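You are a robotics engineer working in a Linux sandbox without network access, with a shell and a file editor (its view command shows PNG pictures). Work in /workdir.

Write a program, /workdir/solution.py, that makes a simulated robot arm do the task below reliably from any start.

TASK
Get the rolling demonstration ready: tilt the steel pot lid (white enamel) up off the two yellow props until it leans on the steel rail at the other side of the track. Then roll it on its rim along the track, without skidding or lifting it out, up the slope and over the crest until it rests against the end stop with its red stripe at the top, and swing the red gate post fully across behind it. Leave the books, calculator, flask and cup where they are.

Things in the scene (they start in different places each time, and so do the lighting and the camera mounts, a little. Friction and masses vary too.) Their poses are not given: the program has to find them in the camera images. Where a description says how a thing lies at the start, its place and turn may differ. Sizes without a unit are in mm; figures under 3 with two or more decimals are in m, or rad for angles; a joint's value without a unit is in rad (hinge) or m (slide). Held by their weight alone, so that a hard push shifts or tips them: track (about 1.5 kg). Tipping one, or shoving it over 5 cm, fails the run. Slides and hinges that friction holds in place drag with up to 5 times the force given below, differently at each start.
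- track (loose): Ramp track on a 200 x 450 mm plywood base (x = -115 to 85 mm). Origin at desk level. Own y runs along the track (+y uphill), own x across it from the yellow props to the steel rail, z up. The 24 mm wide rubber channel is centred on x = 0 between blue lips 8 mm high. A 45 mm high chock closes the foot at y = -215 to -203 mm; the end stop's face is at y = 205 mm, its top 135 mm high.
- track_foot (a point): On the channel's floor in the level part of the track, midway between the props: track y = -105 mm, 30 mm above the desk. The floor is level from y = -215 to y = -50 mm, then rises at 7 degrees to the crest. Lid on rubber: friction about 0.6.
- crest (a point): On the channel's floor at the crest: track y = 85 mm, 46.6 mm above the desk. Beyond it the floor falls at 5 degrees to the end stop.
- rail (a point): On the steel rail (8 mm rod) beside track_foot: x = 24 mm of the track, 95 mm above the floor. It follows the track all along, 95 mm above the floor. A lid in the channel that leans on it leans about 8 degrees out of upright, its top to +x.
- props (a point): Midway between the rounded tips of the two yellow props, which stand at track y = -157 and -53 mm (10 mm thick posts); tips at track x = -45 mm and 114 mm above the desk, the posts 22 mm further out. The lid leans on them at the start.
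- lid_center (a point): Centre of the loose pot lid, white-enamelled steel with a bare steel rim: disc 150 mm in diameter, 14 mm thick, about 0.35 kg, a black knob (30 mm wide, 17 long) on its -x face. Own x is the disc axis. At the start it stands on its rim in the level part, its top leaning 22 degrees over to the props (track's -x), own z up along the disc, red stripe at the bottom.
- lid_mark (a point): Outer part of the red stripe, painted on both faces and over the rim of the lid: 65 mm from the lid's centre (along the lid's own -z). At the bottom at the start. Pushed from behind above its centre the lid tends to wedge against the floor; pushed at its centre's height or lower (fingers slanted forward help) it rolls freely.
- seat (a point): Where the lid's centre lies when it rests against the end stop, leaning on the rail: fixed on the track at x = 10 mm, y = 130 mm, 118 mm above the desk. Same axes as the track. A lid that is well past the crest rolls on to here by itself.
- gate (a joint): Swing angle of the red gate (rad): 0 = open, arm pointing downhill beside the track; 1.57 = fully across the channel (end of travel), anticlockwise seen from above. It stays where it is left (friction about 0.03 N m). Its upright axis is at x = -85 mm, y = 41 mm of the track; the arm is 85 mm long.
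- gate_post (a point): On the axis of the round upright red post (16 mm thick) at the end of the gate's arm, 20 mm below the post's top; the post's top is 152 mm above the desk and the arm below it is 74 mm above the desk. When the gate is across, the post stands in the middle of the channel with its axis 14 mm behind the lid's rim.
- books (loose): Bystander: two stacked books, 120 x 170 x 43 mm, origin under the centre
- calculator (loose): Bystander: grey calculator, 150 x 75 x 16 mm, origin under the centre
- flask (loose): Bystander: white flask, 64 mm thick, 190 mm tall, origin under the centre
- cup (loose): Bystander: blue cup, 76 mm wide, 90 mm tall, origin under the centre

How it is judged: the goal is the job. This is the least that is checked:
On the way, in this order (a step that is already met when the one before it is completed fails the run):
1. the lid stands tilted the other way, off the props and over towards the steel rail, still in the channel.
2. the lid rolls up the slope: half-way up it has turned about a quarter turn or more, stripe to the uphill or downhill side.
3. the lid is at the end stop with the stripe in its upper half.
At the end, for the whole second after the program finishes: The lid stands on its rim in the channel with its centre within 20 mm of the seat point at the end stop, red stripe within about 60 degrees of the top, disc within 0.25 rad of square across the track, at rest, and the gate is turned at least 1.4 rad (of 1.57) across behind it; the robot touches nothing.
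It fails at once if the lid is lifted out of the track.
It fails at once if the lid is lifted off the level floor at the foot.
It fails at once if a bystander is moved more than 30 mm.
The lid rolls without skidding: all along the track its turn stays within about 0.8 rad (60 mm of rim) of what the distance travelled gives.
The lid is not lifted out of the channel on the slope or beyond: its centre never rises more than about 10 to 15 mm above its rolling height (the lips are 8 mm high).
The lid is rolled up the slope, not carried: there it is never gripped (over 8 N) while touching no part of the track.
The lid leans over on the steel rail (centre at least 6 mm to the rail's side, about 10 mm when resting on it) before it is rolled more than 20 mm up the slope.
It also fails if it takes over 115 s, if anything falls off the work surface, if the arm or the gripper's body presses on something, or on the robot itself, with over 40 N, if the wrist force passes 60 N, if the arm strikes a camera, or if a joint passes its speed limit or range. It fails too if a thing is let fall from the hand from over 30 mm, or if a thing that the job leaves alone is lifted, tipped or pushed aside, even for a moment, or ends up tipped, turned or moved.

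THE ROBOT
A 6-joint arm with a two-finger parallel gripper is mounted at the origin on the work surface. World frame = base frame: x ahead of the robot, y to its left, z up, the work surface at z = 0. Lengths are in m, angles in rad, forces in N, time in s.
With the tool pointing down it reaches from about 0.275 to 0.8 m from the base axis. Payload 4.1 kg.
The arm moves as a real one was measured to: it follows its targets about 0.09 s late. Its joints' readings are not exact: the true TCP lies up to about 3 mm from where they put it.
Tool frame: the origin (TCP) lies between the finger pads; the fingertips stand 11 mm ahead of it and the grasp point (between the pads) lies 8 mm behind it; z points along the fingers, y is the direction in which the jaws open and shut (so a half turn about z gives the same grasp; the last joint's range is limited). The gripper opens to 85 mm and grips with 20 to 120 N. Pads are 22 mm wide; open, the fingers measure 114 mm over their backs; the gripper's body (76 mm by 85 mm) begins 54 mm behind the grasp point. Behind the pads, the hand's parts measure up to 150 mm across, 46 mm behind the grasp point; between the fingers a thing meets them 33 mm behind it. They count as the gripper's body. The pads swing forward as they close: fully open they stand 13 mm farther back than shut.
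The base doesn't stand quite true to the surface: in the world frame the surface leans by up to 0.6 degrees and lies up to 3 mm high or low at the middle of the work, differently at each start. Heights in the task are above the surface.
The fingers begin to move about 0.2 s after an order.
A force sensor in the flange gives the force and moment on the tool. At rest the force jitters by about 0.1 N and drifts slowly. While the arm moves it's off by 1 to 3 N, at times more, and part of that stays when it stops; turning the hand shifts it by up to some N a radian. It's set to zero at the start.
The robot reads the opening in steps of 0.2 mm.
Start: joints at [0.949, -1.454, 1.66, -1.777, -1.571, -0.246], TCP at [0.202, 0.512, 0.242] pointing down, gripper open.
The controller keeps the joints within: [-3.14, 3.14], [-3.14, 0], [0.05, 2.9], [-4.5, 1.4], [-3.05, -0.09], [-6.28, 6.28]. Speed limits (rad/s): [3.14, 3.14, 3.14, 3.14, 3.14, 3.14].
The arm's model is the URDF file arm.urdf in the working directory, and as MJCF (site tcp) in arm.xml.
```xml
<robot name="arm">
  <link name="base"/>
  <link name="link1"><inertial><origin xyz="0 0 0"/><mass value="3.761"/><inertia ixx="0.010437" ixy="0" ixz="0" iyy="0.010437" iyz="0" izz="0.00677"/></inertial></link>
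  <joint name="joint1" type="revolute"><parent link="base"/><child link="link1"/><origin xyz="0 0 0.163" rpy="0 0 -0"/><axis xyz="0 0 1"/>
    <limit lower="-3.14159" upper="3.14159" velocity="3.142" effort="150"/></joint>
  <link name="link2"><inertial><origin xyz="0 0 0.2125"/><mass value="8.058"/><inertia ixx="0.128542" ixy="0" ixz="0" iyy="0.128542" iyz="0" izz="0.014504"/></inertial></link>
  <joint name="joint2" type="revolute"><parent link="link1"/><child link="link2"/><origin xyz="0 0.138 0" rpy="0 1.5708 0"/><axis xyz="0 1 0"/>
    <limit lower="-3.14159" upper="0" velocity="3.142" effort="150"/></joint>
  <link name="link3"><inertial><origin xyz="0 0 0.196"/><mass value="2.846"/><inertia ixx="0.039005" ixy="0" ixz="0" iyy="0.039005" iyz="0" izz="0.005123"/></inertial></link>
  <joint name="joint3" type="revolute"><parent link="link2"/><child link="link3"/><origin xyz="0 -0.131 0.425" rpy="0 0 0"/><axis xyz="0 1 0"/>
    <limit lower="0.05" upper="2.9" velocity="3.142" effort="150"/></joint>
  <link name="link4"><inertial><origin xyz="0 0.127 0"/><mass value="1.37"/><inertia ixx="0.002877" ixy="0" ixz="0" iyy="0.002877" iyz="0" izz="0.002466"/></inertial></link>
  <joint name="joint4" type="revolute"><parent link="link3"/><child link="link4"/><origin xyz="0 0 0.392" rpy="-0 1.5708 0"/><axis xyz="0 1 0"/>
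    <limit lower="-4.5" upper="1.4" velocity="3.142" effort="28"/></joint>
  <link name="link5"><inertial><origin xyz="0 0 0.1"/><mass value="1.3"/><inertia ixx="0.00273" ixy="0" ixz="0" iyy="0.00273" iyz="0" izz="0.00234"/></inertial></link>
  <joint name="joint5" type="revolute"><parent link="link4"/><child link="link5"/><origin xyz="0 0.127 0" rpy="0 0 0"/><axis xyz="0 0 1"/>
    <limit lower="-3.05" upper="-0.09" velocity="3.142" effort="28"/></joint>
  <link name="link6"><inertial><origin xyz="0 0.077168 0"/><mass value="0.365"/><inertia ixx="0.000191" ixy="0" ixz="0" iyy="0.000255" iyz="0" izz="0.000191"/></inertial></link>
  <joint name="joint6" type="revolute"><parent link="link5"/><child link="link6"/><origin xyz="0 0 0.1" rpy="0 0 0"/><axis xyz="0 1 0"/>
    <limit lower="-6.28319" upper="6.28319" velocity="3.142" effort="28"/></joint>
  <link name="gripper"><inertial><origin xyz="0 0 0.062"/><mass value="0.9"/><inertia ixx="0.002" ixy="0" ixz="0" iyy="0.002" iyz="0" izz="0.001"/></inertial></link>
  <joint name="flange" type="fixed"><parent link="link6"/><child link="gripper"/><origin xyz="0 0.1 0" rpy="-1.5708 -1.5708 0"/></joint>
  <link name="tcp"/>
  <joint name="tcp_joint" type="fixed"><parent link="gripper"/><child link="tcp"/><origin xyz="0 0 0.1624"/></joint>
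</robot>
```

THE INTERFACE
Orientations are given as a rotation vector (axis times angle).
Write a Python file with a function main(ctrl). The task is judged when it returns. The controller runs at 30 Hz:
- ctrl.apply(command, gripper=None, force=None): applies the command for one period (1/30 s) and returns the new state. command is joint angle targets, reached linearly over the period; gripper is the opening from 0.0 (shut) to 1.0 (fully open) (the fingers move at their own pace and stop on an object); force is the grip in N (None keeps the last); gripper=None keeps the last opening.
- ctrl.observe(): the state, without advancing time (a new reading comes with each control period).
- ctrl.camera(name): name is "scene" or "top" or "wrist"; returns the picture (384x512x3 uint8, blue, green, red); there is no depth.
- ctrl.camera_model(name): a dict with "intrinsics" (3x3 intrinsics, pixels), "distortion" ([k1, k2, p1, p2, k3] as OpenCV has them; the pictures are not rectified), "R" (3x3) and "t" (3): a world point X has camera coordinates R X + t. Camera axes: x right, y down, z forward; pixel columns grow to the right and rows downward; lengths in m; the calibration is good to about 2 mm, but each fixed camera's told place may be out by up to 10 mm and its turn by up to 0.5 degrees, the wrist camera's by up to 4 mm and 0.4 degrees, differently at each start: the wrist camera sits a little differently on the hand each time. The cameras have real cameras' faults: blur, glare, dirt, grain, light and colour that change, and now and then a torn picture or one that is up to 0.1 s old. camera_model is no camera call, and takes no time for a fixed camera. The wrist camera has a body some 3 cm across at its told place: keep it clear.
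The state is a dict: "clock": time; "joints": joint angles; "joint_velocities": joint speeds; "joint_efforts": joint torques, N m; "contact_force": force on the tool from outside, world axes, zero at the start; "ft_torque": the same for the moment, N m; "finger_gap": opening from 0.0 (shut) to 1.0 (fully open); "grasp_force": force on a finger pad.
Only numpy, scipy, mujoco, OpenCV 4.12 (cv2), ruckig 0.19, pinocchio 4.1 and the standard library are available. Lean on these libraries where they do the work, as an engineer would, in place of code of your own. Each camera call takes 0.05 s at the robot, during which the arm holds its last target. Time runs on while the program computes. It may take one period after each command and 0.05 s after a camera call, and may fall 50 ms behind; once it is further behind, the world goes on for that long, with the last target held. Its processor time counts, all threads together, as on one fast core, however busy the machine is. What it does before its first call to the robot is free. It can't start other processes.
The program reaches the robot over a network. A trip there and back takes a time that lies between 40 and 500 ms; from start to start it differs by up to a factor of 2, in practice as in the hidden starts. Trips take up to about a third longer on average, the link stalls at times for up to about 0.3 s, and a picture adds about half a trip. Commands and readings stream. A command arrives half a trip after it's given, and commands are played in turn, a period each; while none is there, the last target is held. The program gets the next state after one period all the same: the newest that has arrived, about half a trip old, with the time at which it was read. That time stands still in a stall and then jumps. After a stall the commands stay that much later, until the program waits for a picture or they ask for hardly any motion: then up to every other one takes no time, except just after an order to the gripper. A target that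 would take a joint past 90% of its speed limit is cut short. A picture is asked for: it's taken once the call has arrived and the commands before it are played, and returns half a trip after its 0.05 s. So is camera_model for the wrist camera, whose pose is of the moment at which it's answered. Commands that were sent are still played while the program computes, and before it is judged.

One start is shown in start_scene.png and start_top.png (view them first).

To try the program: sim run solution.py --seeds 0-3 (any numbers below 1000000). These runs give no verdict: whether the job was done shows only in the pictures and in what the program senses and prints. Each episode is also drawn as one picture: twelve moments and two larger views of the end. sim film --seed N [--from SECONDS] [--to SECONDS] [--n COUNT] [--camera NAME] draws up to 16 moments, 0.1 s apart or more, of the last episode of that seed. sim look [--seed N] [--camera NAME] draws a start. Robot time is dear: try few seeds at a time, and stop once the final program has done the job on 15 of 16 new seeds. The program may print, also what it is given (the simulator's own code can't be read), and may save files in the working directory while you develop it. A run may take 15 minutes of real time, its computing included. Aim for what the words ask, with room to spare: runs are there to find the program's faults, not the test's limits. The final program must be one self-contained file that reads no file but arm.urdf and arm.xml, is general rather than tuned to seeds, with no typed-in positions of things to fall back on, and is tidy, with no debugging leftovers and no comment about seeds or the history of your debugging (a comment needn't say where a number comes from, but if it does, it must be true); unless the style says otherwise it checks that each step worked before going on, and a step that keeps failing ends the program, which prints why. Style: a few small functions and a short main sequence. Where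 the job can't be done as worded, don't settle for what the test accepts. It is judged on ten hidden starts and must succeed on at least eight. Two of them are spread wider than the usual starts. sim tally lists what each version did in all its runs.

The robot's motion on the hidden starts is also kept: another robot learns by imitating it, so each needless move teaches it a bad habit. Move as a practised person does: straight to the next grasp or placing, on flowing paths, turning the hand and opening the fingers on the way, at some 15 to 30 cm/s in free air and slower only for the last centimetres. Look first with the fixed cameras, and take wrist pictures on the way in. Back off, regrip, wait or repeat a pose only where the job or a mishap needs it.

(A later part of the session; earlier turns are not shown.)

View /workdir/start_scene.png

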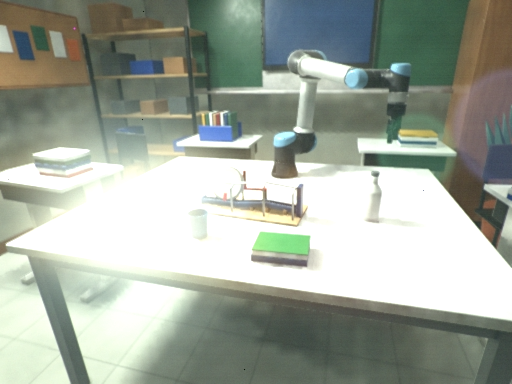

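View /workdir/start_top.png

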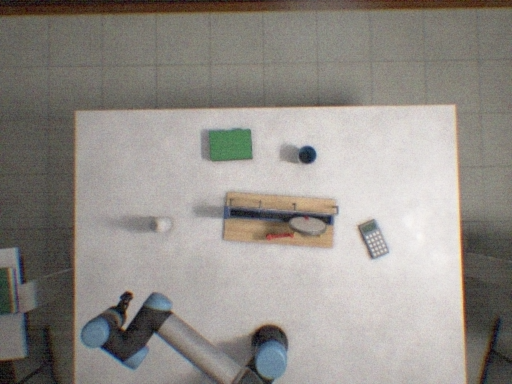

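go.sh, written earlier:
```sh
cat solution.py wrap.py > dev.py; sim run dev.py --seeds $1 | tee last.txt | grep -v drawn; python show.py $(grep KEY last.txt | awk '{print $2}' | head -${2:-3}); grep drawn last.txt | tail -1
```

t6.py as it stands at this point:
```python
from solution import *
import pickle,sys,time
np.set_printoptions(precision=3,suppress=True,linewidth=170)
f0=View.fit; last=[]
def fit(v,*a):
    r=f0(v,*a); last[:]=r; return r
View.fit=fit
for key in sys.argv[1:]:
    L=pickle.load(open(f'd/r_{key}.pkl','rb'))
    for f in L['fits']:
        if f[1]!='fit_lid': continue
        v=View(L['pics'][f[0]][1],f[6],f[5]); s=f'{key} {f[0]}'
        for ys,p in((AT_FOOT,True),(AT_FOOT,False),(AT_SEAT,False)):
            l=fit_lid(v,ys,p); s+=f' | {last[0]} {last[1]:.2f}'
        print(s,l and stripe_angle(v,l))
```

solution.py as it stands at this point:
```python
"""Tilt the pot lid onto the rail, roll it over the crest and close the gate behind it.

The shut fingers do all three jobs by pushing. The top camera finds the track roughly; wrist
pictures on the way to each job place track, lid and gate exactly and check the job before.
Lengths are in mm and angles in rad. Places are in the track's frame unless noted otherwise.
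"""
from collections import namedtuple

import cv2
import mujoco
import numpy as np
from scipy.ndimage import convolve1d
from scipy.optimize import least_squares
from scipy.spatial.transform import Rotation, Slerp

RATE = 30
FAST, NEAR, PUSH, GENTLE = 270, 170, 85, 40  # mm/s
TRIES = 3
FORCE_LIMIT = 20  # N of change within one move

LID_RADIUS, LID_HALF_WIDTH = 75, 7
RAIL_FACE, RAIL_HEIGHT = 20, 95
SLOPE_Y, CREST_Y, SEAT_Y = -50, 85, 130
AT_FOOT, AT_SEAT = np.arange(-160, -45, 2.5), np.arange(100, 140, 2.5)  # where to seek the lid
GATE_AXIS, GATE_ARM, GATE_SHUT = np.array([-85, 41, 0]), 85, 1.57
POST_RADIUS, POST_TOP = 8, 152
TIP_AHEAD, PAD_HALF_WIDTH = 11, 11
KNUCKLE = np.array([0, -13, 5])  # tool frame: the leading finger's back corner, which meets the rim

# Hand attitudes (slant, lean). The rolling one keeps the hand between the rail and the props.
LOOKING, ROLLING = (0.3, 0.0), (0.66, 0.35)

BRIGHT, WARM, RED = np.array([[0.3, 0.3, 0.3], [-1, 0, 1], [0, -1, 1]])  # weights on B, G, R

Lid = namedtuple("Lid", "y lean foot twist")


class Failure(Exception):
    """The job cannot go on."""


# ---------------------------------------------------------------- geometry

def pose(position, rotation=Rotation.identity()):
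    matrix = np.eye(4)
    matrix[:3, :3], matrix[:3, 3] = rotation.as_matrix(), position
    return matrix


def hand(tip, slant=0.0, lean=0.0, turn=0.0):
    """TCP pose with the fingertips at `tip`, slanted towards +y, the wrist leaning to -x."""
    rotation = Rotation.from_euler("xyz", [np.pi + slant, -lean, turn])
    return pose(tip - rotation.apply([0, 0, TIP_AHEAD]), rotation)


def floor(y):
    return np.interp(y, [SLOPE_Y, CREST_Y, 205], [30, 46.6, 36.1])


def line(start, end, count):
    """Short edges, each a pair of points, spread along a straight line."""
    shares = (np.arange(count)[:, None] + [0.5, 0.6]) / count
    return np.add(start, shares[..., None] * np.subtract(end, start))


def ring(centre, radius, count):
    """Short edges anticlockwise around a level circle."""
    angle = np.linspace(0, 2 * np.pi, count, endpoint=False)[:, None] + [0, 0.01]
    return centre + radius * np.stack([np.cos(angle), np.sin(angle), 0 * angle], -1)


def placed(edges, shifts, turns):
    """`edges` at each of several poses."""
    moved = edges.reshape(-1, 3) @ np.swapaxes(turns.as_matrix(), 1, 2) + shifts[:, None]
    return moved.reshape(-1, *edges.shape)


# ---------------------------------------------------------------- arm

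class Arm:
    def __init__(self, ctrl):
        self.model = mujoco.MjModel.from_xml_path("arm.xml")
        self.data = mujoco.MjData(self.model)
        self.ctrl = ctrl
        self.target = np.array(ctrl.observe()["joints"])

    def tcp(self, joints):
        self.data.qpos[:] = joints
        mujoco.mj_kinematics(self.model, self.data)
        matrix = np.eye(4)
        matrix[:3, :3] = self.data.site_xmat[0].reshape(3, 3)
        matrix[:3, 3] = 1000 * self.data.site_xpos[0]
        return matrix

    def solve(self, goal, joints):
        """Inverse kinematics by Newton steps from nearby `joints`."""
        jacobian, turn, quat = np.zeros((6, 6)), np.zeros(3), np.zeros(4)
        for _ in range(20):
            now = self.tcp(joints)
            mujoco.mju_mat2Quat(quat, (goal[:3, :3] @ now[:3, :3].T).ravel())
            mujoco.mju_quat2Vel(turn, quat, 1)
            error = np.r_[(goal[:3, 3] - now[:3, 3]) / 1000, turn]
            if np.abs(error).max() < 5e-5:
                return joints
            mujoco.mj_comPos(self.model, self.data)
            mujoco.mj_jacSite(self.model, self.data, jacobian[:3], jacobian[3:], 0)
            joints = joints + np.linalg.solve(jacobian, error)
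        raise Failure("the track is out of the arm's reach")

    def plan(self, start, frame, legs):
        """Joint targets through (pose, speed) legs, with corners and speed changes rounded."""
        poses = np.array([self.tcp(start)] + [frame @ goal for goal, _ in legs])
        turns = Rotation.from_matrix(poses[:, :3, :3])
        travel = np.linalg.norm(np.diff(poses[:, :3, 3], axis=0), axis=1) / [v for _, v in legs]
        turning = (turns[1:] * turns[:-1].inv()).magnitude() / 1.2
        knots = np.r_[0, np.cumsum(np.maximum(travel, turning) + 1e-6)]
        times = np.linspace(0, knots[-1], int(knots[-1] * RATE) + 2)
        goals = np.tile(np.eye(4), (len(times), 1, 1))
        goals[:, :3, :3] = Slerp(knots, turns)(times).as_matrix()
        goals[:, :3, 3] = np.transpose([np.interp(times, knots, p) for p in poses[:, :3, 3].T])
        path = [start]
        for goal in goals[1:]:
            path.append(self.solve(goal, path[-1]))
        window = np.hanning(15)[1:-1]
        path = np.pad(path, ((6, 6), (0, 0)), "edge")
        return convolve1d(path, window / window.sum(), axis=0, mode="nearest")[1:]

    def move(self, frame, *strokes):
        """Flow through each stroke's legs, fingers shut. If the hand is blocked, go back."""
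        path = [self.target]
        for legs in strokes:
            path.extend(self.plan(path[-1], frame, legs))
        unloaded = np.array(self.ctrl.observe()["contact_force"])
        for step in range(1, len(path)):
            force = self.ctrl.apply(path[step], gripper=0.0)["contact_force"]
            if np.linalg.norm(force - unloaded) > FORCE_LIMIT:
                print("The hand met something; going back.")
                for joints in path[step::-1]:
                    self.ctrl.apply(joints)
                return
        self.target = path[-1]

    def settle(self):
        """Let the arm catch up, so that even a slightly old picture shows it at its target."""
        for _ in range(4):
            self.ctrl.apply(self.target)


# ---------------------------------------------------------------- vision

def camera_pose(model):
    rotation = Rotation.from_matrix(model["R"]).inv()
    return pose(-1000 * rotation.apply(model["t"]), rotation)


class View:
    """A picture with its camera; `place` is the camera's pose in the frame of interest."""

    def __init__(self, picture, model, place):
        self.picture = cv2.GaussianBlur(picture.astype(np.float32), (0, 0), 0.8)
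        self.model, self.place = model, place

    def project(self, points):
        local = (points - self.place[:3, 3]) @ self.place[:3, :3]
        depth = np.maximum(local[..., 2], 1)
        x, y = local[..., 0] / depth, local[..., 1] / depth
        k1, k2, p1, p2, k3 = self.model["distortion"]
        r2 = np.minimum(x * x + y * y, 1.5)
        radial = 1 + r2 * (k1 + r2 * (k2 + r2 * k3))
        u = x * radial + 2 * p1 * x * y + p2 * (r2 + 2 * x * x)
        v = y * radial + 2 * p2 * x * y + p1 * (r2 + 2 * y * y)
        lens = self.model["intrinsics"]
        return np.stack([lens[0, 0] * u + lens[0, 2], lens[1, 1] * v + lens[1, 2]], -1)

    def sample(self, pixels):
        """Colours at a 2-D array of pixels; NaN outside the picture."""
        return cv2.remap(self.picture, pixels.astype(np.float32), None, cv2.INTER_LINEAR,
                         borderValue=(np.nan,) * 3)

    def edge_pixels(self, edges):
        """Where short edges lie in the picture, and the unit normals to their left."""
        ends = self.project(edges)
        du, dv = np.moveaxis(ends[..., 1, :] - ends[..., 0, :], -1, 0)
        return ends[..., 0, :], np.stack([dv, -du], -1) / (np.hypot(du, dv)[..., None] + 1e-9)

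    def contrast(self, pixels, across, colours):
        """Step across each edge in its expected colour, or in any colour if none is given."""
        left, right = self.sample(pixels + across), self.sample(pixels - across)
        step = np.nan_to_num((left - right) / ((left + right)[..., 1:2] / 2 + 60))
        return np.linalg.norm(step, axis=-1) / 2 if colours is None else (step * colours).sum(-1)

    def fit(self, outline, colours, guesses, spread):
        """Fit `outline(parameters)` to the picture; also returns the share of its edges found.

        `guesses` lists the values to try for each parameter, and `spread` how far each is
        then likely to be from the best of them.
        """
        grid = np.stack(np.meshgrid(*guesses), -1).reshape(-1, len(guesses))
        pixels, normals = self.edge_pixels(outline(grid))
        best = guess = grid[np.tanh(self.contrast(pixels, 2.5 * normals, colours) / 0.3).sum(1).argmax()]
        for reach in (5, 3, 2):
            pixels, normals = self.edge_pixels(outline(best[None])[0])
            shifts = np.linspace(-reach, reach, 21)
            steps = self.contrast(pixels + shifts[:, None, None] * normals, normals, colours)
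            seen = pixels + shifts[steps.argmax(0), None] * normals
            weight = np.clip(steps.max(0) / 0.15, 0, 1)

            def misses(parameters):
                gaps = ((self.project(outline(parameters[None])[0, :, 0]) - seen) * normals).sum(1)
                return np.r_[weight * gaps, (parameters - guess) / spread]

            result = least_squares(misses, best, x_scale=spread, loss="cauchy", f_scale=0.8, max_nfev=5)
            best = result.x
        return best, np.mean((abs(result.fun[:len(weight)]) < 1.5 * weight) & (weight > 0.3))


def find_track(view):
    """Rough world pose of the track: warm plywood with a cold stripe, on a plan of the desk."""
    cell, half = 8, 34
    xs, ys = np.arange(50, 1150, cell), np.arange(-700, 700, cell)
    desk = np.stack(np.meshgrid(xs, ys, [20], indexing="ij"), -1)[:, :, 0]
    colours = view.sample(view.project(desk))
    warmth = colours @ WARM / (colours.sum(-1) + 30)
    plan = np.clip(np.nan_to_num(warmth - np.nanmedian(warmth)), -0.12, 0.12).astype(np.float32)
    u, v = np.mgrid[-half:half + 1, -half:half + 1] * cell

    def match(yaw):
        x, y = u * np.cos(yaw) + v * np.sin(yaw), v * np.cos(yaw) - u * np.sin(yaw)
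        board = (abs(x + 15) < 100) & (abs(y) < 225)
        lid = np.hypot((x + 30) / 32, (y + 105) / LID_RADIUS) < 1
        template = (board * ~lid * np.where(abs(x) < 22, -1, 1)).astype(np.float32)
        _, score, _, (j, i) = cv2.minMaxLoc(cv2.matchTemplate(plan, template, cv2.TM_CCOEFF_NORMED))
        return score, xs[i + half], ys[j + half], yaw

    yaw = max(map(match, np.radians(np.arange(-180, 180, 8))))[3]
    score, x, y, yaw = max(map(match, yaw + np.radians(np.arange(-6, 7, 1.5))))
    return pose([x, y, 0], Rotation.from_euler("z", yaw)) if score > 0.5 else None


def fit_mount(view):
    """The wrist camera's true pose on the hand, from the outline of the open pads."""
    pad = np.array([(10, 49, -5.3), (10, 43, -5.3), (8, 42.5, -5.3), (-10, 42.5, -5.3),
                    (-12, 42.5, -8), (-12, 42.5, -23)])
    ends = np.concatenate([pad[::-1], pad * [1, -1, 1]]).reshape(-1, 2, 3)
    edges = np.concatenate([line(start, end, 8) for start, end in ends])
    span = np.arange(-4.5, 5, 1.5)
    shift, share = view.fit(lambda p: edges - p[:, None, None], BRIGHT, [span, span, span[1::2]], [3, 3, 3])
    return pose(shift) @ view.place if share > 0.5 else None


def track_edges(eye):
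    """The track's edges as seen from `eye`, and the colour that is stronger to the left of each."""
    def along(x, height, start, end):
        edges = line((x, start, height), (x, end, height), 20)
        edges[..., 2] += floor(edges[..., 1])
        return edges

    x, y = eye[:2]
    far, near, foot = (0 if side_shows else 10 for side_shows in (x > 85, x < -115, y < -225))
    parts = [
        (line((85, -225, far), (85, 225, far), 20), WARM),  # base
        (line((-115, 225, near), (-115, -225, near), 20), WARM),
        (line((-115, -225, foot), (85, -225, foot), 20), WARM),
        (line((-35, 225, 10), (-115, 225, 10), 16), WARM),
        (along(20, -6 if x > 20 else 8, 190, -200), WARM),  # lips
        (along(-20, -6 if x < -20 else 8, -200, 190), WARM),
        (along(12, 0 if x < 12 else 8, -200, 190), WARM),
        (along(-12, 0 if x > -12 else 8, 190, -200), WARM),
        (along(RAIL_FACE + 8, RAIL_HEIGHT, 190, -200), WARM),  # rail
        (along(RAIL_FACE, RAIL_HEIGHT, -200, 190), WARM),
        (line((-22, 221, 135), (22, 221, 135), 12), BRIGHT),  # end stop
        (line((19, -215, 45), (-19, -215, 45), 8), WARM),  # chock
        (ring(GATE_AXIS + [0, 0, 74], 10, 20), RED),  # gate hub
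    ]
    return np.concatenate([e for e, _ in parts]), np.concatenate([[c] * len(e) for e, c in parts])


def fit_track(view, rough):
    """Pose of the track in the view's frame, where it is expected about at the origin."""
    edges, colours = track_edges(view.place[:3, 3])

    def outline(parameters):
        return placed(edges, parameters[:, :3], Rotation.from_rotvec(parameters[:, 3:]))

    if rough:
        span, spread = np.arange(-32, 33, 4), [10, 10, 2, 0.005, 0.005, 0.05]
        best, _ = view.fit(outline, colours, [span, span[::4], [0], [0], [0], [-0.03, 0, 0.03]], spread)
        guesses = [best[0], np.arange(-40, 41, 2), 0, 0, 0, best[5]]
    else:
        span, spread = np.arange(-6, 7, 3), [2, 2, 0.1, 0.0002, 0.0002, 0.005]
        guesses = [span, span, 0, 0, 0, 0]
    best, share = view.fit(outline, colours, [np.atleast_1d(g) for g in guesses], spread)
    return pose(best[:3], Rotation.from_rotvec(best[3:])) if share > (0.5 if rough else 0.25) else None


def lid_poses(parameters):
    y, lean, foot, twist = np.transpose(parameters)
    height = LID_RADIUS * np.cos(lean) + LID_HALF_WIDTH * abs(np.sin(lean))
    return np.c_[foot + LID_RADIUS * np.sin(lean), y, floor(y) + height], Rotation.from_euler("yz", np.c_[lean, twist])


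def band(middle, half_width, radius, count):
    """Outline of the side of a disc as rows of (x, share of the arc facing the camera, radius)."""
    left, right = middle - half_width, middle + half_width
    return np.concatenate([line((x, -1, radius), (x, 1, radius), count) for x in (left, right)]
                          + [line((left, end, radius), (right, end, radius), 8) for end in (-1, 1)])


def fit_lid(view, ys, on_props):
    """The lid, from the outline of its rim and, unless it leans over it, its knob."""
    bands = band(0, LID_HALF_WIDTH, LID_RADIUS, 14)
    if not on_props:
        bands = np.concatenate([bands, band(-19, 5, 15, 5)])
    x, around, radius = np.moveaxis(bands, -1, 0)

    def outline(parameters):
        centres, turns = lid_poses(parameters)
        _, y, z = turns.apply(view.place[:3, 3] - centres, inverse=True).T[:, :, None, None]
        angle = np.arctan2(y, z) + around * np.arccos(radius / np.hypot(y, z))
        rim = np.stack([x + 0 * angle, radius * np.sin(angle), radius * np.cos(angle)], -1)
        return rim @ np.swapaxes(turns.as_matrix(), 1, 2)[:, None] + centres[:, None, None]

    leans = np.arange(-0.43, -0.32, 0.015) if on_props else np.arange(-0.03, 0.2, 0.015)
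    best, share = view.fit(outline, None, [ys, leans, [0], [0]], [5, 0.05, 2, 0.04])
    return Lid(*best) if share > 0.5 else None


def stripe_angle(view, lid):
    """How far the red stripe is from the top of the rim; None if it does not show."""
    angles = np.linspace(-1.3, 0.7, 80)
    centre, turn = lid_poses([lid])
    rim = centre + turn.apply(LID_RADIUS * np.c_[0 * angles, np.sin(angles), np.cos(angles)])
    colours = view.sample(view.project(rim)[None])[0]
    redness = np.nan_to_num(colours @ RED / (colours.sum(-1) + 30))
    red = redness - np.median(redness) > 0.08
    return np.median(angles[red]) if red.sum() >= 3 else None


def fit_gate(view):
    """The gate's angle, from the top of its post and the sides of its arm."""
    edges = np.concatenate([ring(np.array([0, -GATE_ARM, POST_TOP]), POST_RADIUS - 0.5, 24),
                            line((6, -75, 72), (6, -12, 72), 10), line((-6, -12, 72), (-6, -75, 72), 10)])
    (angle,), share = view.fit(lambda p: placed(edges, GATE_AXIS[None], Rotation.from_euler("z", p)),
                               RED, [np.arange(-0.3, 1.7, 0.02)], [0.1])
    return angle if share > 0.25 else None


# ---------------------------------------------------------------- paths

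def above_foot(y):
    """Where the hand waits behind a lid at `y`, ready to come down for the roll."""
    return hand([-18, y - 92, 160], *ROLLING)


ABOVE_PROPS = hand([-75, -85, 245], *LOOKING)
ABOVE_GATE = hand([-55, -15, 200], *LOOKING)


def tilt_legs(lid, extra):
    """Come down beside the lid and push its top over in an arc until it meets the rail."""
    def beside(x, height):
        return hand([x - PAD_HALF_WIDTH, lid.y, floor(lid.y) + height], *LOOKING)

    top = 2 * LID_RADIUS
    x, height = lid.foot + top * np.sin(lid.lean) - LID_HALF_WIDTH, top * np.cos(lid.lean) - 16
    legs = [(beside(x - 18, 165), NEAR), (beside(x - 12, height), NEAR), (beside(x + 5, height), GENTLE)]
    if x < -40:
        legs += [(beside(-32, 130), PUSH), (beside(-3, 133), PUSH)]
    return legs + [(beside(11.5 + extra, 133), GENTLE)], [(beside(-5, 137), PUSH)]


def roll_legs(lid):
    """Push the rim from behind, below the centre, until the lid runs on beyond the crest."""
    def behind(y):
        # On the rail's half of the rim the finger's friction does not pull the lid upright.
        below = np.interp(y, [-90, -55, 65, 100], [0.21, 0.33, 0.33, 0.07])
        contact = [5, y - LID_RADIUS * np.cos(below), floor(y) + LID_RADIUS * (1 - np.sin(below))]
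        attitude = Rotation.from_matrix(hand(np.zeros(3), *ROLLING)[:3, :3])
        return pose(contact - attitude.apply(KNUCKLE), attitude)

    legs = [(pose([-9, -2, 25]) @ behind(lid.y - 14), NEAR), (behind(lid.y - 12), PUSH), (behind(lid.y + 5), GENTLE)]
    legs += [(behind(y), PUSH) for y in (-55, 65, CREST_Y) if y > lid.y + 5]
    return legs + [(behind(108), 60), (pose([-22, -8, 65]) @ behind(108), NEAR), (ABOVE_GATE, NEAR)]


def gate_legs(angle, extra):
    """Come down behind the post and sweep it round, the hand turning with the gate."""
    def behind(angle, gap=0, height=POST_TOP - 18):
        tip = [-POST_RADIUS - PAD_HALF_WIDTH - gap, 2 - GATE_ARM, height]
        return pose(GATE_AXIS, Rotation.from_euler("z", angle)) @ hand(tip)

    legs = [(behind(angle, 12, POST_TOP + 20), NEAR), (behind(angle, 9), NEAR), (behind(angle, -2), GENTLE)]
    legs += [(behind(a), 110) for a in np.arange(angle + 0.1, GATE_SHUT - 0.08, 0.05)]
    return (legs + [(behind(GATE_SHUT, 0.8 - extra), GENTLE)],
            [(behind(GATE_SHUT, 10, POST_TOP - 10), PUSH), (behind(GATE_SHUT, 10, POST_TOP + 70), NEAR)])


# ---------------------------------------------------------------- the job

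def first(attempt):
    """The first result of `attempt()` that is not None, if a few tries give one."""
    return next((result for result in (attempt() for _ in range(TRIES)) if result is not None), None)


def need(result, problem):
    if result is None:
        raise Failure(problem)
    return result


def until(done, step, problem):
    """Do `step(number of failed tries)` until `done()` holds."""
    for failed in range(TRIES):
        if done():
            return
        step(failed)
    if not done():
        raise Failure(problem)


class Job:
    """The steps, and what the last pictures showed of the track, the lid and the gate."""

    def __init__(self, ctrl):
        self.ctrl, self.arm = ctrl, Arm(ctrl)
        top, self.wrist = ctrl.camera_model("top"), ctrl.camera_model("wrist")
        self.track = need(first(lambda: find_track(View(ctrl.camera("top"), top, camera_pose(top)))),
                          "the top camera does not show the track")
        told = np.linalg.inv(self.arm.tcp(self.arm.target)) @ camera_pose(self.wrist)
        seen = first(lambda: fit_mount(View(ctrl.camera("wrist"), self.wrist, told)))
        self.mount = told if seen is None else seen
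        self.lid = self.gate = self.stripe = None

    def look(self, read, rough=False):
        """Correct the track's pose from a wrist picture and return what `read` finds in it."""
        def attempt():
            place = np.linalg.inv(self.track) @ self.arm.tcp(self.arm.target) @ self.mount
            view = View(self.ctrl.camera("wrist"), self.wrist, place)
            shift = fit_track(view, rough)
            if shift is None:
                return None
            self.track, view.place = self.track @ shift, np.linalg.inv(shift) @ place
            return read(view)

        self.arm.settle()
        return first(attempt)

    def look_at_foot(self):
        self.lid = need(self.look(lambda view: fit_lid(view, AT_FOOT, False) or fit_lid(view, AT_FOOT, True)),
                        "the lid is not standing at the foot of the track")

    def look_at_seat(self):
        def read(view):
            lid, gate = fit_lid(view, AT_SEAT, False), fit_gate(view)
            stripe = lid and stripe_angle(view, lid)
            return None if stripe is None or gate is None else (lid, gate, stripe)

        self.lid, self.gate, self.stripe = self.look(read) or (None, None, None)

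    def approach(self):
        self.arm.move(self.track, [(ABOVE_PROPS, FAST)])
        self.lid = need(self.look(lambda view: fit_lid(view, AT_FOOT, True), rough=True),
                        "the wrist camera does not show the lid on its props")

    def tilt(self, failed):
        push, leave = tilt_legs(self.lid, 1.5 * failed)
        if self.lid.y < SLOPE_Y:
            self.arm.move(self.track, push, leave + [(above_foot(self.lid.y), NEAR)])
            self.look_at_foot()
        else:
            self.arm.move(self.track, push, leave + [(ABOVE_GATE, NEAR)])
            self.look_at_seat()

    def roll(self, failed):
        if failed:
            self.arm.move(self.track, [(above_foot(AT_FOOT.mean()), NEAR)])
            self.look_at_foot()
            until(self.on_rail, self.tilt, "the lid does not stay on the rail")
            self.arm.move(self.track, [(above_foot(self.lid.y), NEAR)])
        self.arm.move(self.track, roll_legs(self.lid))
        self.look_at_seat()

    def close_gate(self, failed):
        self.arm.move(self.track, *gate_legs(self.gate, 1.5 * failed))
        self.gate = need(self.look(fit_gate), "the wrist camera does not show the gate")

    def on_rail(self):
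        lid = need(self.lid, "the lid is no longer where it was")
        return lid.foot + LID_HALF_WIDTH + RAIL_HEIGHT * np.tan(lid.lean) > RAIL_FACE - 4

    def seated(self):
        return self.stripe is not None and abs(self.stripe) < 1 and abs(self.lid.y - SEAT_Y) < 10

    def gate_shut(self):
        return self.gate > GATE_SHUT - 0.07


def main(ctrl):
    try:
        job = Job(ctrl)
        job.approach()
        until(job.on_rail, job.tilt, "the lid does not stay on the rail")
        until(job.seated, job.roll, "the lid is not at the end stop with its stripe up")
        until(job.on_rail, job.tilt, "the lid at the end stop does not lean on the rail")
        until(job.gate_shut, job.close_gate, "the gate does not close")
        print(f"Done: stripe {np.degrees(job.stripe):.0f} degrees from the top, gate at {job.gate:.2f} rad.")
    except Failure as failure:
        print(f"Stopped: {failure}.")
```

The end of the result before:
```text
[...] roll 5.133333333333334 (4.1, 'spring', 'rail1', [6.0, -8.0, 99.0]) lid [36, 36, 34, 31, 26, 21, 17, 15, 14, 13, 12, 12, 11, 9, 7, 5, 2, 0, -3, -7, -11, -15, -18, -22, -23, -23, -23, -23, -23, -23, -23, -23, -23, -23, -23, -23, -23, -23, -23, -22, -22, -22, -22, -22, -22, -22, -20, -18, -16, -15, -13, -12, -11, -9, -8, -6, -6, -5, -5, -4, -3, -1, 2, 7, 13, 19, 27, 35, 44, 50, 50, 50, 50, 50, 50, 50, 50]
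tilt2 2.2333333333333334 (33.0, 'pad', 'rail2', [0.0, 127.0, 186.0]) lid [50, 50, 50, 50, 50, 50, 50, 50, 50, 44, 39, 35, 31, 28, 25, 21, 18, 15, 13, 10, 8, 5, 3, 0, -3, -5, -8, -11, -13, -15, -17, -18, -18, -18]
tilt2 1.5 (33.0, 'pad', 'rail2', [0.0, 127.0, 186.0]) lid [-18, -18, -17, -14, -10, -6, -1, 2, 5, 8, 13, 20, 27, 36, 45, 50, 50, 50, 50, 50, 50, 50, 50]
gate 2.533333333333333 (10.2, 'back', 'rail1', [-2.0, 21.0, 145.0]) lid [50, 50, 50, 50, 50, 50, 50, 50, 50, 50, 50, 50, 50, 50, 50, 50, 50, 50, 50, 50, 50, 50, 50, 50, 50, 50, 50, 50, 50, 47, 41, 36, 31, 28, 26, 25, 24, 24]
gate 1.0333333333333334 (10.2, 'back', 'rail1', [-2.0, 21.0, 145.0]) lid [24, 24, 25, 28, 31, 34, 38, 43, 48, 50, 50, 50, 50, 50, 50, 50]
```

```bash
cd /workdir; python - <<'E'
s=open('solution.py').read()
s=s.replace("[5, 0.05, 2, 0.04])","[5, 0.05, 0.05 if on_props else 2, 0.04])")
open('solution.py','w').write(s)
E
sh go.sh 1-3
```

View /workdir/a.png

```text
seed 1: ran (22.92 s)
  peaks (forces smoothed over 0.04 s; joint_speed as a share of its limit): {'wrist_N': 6.51, 'joint_speed': 0.34}
  printed:
    Done: stripe 2 degrees from the top, gate at 1.55 rad.
    KEY 58757
      0.6 1 fit_mount [1.928 2.931 0.02 ] 0.83
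      3.9 2 fit_track [ -1.652 -17.223  -0.892  -0.002   0.021  -0.013] 0.87
      3.9 2 fit_track [ -1.652 -17.241  -0.879  -0.002   0.021  -0.013] 0.87
      3.9 2 fit_lid [-107.017   -0.379    0.004   -0.006] 0.77
      8.0 3 fit_track [0.091 1.088 0.904 0.    0.    0.002] 0.65
      8.0 3 fit_lid [-109.268    0.116    1.99    -0.011] 0.64
     13.4 4 fit_track [-0.454 -2.248 -0.041 -0.     0.    -0.003] 0.69
     13.4 4 fit_lid [130.089   0.054   1.241  -0.062] 0.61
     13.4 4 fit_gate [0.198] 0.95
     17.3 5 fit_track [ 0.118  0.18  -0.03  -0.    -0.     0.   ] 0.67
     17.3 5 fit_lid [129.988   0.114   2.574  -0.022] 0.5
     17.3 5 fit_gate [0.197] 0.98
     17.5 6 fit_track [ 0.146  0.05  -0.031 -0.    -0.     0.   ] 0.67
     17.5 6 fit_lid [130.126   0.118   1.877  -0.014] 0.61
     17.5 6 fit_gate [0.196] 0.98
     21.6 7 fit_track [ 0.347  1.055 -0.008 -0.    -0.     0.   ] 0.42
     21.6 7 fit_gate [1.546] 0.75
seed 2: ran (24.01 s)
  peaks (forces smoothed over 0.04 s; joint_speed as a share of its limit): {'wrist_N': 6.79, 'joint_speed': 0.36}
  printed:
    Done: stripe -3 degrees from the top, gate at 1.53 rad.
    KEY 17663
      1.0 1 fit_mount [ 3.15  -0.207 -0.629] 0.83
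      4.5 2 fit_track [-15.022  -9.775  -2.494  -0.      0.016  -0.002] 0.88
      4.5 2 fit_track [-15.046  -9.774  -2.552  -0.001   0.016  -0.002] 0.87
      4.5 2 fit_lid [-99.997  -0.378   0.003   0.009] 0.61
      8.7 3 fit_track [0.89  1.072 0.028 0.    0.    0.001] 0.58
      8.7 3 fit_lid [-99.413   0.113   1.7    -0.008] 0.79
     14.2 4 fit_track [-1.616 -1.206 -0.016  0.     0.    -0.001] 0.69
     14.2 4 fit_lid [129.575   0.056   1.14   -0.064] 0.79
     14.2 4 fit_gate [0.1] 0.95
     18.3 5 fit_track [ 0.211 -0.036  0.002  0.    -0.     0.001] 0.67
     18.3 5 fit_lid [130.042   0.141  -0.476  -0.028] 0.66
     18.3 5 fit_gate [0.098] 0.98
     22.6 6 fit_track [ 2.129  1.833 -0.009  0.    -0.     0.001] 0.4
     22.6 6 fit_gate [1.532] 0.52
seed 3: ran (19.17 s)
  peaks (forces smoothed over 0.04 s; joint_speed as a share of its limit): {'wrist_N': 4.41, 'joint_speed': 0.33}
  printed:
    Done: stripe 2 degrees from the top, gate at 1.55 rad.
    KEY 30133
      0.7 1 fit_mount [0.104 0.201 1.118] 0.83
      4.3 2 fit_track [ -4.053 -10.588  -2.604   0.01    0.005  -0.004] 0.63
      4.3 2 fit_track [-3.938 10.338 -3.661  0.     0.007 -0.005] 0.85
      4.3 2 fit_lid [-108.063   -0.382    0.003   -0.001] 0.68
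      8.4 3 fit_track [ 0.135 -0.849  2.197  0.     0.     0.002] 0.63
      8.4 3 fit_lid [-107.989    0.129    0.14     0.01 ] 0.57
     13.8 4 fit_track [-0.902 -0.069 -2.481 -0.     0.    -0.002] 0.72
     13.8 4 fit_lid [129.113   0.04    5.239  -0.065] 0.73
     13.8 4 fit_gate [0.265] 0.77
     17.8 5 fit_track [ 0.839  0.702  0.008  0.    -0.    -0.   ] 0.41
     17.8 5 fit_gate [1.547] 0.77
3 run
seed 3 drawn, picture: /workdir/pics/film_16_3.png
```

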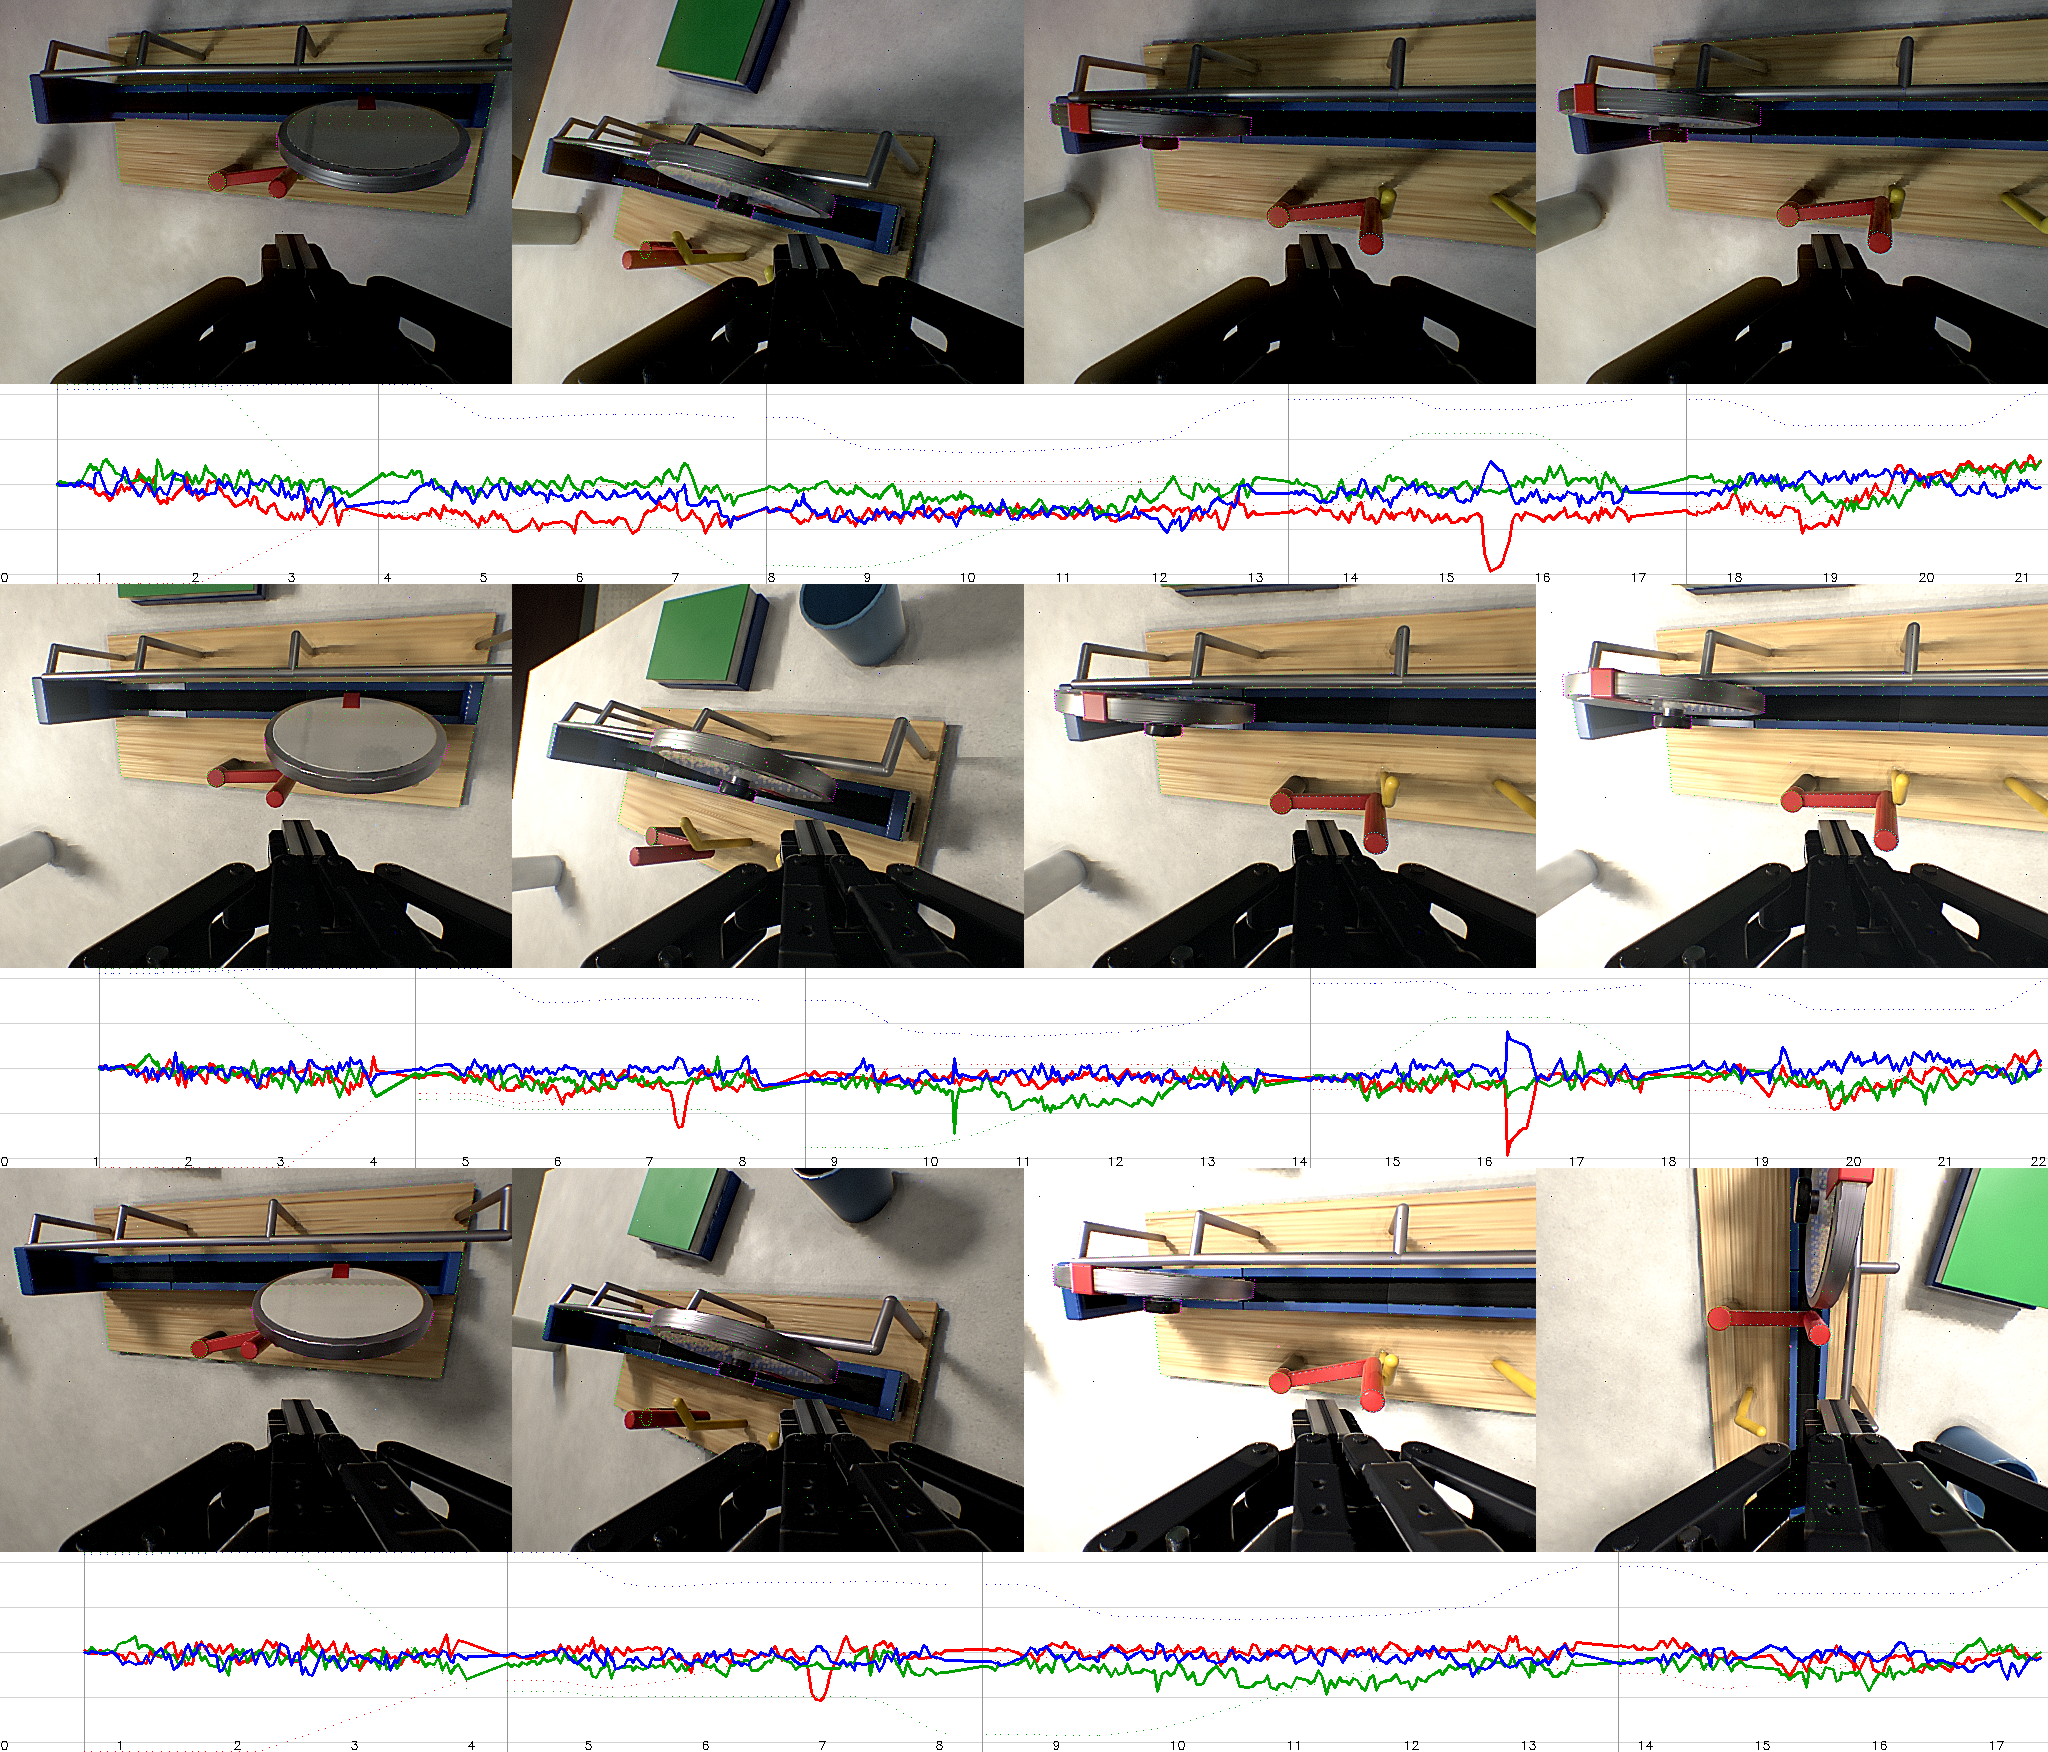

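```bash
cd /workdir; sim film --seed 2 --from 10.2 --to 13.7 --n 16 --camera wrist
```

View /workdir/pics/part_2_0.png

```text
picture: /workdir/pics/part_1_2.png
```

```text
The path /workdir/pics/part_2_0.png does not exist. Please provide a valid path.
```

View /workdir/pics/part_1_2.png

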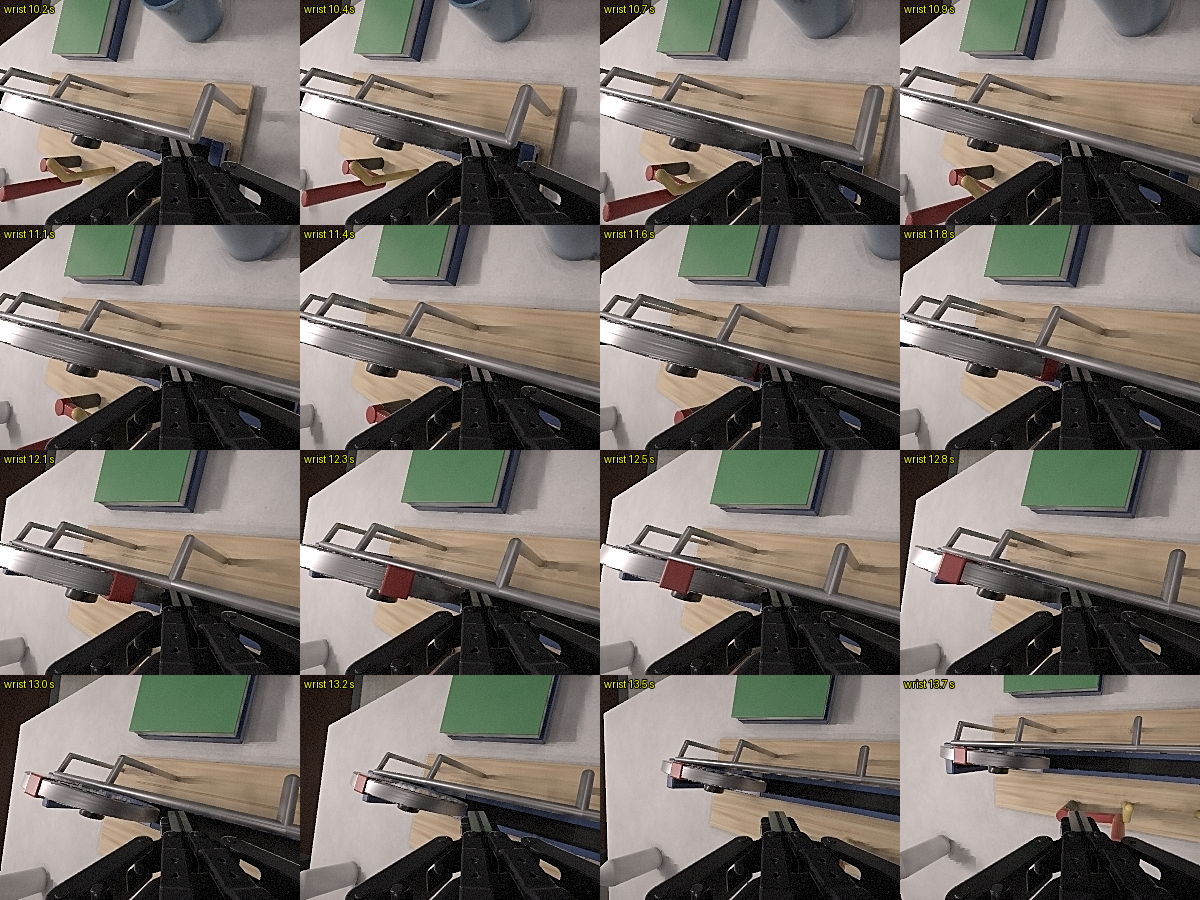

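```bash
cd /workdir; python - <<'E'
s=open('solution.py').read()
a=s.index("            def misses(parameters):"); b=s.index("def find_track(")
s=s[:a]+'''            def gaps(parameters):
                return ((self.project(outline(parameters[None])[0, :, 0]) - seen) * normals).sum(1)

            def misses(parameters):  # arctan keeps wrongly matched edges from pulling far
                return np.r_[weight * np.arctan(gaps(parameters) / 1.5) * 1.5, (parameters - guess) / spread]

            best = least_squares(misses, best, x_scale=spread, max_nfev=5).x
        return best, np.mean((abs(gaps(best)) < 1.5) & (weight > 0.3))


'''+s[b:]
s=s.replace('''        self.picture = cv2.GaussianBlur(picture.astype(np.float32), (0, 0), 0.8)
''','''        gain = 200 / max(np.percentile(picture[::4, ::4], 85), 50)
        self.picture = cv2.GaussianBlur((gain * picture).astype(np.float32), (0, 0), 0.8)
''')
s=s.replace('''    """The lid, from the outline of its rim and, unless it leans over it, its knob."""
    bands = band(0, LID_HALF_WIDTH, LID_RADIUS, 14)
    if not on_props:
        bands = np.concatenate([bands, band(-19, 5, 15, 5)])
    x, around, radius = np.moveaxis(bands, -1, 0)
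''','''    """The lid, from its rim and either the face it shows when on the props, or its knob."""
    face = line((LID_HALF_WIDTH, 1, LID_RADIUS), (LID_HALF_WIDTH, 3.8, LID_RADIUS), 24)
    edges = [band(0, LID_HALF_WIDTH, LID_RADIUS, 14), face if on_props else band(-19, 5, 15, 5)]
    x, around, radius = np.moveaxis(np.concatenate(edges), -1, 0)
''').replace("0.05 if on_props else 2","2")
s=s.replace("[10, 10, 2, 0.005, 0.005, 0.05]","[10, 10, 2, 0.006, 0.006, 0.05]").replace("[2, 2, 0.1, 0.0002, 0.0002, 0.005]","[2, 1, 0.1, 0.0002, 0.0002, 0.005]")
s=s.replace("        return lid.foot + LID_HALF_WIDTH + RAIL_HEIGHT * np.tan(lid.lean) > RAIL_FACE - 4","        reach = lid.foot + LID_HALF_WIDTH + RAIL_HEIGHT * np.tan(lid.lean) + LID_RADIUS * abs(lid.twist)\n        return reach > RAIL_FACE - 5")
s=s.replace("11.5 + extra","10.5 + extra").replace("0.8 - extra","0.2 - extra")
open('solution.py','w').write(s)
E
cat > t6.py <<'E'
from solution import *
import pickle,sys,time,glob
np.set_printoptions(precision=3,suppress=True,linewidth=190)
f0=View.fit; last=[]
def fit(v,*a):
    r=f0(v,*a); last[:]=r; return r
View.fit=fit
for key in sys.argv[1:]:
    L=pickle.load(open(f'd/r_{key}.pkl','rb')); seen=set()
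    for f in L['fits']:
        if f[1]!='fit_track' or f[0] in seen: continue
        seen.add(f[0])
        v=View(L['pics'][f[0]][1],f[6],f[5]); s=f'{key} {f[0]}'; t=time.process_time()
        T=fit_track(v,f[0]==2); s+=f' {last[0]} {last[1]:.2f} {time.process_time()-t:.2f}s'; v.place=np.linalg.inv(T)@v.place
        for ys,p in((AT_FOOT,True),(AT_FOOT,False),(AT_SEAT,False)):
            l=fit_lid(v,ys,p); s+=f' | {last[0] if l else ""} {last[1]:.2f}'
        fit_gate(v); print(s,l and stripe_angle(v,l),last[0],round(last[1],2))
E
python t6.py 32049 58757 17663 30133
```

```text
32049 2 [-9.074 -3.531  2.326 -0.003  0.011 -0.008] 0.75 0.04s | [-94.638  -0.364  -0.429  -0.   ] 0.68 |  0.31 |  0.44 None [0.191] 0.5
32049 3 [ 0.303 -1.01  -0.009  0.    -0.     0.002] 0.46 0.01s |  0.43 | [-95.674   0.1     4.026  -0.017] 0.71 |  0.43 None [1.149] 0.09
32049 4 [-0.59  -0.557 -0.001  0.     0.    -0.002] 0.57 0.01s |  0.25 |  0.41 | [128.679  -0.01    5.092  -0.009] 0.70 -0.14810126582278482 [0.202] 0.68
32049 5 [ 0.247 -0.828 -0.013  0.     0.    -0.   ] 0.44 0.01s |  0.29 |  0.46 | [128.968   0.016   3.387  -0.046] 0.54 -1.008860759493671 [1.563] 0.86
58757 2 [ -1.558 -17.23   -0.742  -0.002   0.02   -0.013] 0.88 0.04s | [-107.044   -0.372   -0.759    0.   ] 0.79 |  0.47 |  0.30 None [0.188] 0.77
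58757 3 [0.079 1.351 0.096 0.    0.    0.002] 0.64 0.01s |  0.44 | [-109.214    0.116    1.899   -0.032] 0.74 |  0.43 None [0.185] 0.39
58757 4 [-0.475 -2.253 -0.048 -0.     0.    -0.003] 0.70 0.01s |  0.31 |  0.36 | [129.818   0.06    0.807  -0.06 ] 0.67 0.029113924050632844 [0.199] 0.95
58757 5 [ 0.132  0.288 -0.037 -0.    -0.     0.001] 0.67 0.01s |  0.35 |  0.41 | [129.692   0.116   2.123  -0.021] 0.57 0.06708860759493662 [0.197] 0.98
58757 6 [ 0.132  0.122 -0.039 -0.    -0.    -0.   ] 0.68 0.01s |  0.37 |  0.43 | [129.999   0.118   1.803  -0.015] 0.59 0.04177215189873418 [0.196] 1.0
58757 7 [ 0.348  0.93  -0.011 -0.    -0.     0.001] 0.43 0.01s |  0.44 |  0.46 |  0.50 None [1.548] 0.75
17663 2 [-14.982  -9.781  -2.382  -0.001   0.015  -0.002] 0.87 0.04s | [-100.116   -0.372   -0.698   -0.004] 0.71 |  0.41 |  0.50 None [0.096] 0.82
17663 3 [0.88  1.223 0.011 0.    0.    0.001] 0.58 0.01s |  0.40 | [-99.541   0.112   1.851  -0.006] 0.79 |  0.33 None [0.093] 0.59
17663 4 [-1.584 -1.156 -0.024  0.     0.    -0.001] 0.69 0.01s |  0.31 |  0.47 | [129.573   0.084  -1.388  -0.045] 0.76 -0.08481012658227849 [0.1] 0.95
17663 5 [ 0.217 -0.009  0.002  0.    -0.     0.001] 0.66 0.01s |  0.25 |  0.46 | [130.115   0.142  -0.59   -0.027] 0.66 -0.059493670886076044 [0.098] 0.98
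17663 6 [ 2.118  2.122 -0.013  0.    -0.     0.001] 0.40 0.01s |  0.35 |  0.43 | [128.468   0.141  -2.231  -0.004] 0.57 -0.08481012658227849 [1.529] 0.55
30133 2 [-3.935 10.376 -3.637  0.     0.006 -0.005] 0.85 0.04s | [-108.028   -0.377   -0.911   -0.002] 0.69 | [-63.462   0.073   1.102  -0.014] 0.51 |  0.46 None [0.257] 0.7
30133 3 [ 0.179 -0.281  0.102  0.     0.     0.002] 0.55 0.01s | [-100.434   -0.373    1.02     0.013] 0.51 | [-107.758    0.122    0.889   -0.013] 0.71 |  0.43 None [0.25] 0.41
30133 4 [-0.854 -1.602 -0.099 -0.     0.    -0.003] 0.68 0.01s |  0.32 |  0.39 | [129.813   0.049   4.042  -0.063] 0.54 0.01645569620253151 [0.281] 0.73
30133 5 [ 0.8    0.489  0.008  0.    -0.    -0.   ] 0.41 0.01s |  0.35 |  0.39 | [129.353   0.067   0.809  -0.066] 0.56 -1.0721518987341772 [1.55] 0.77
```

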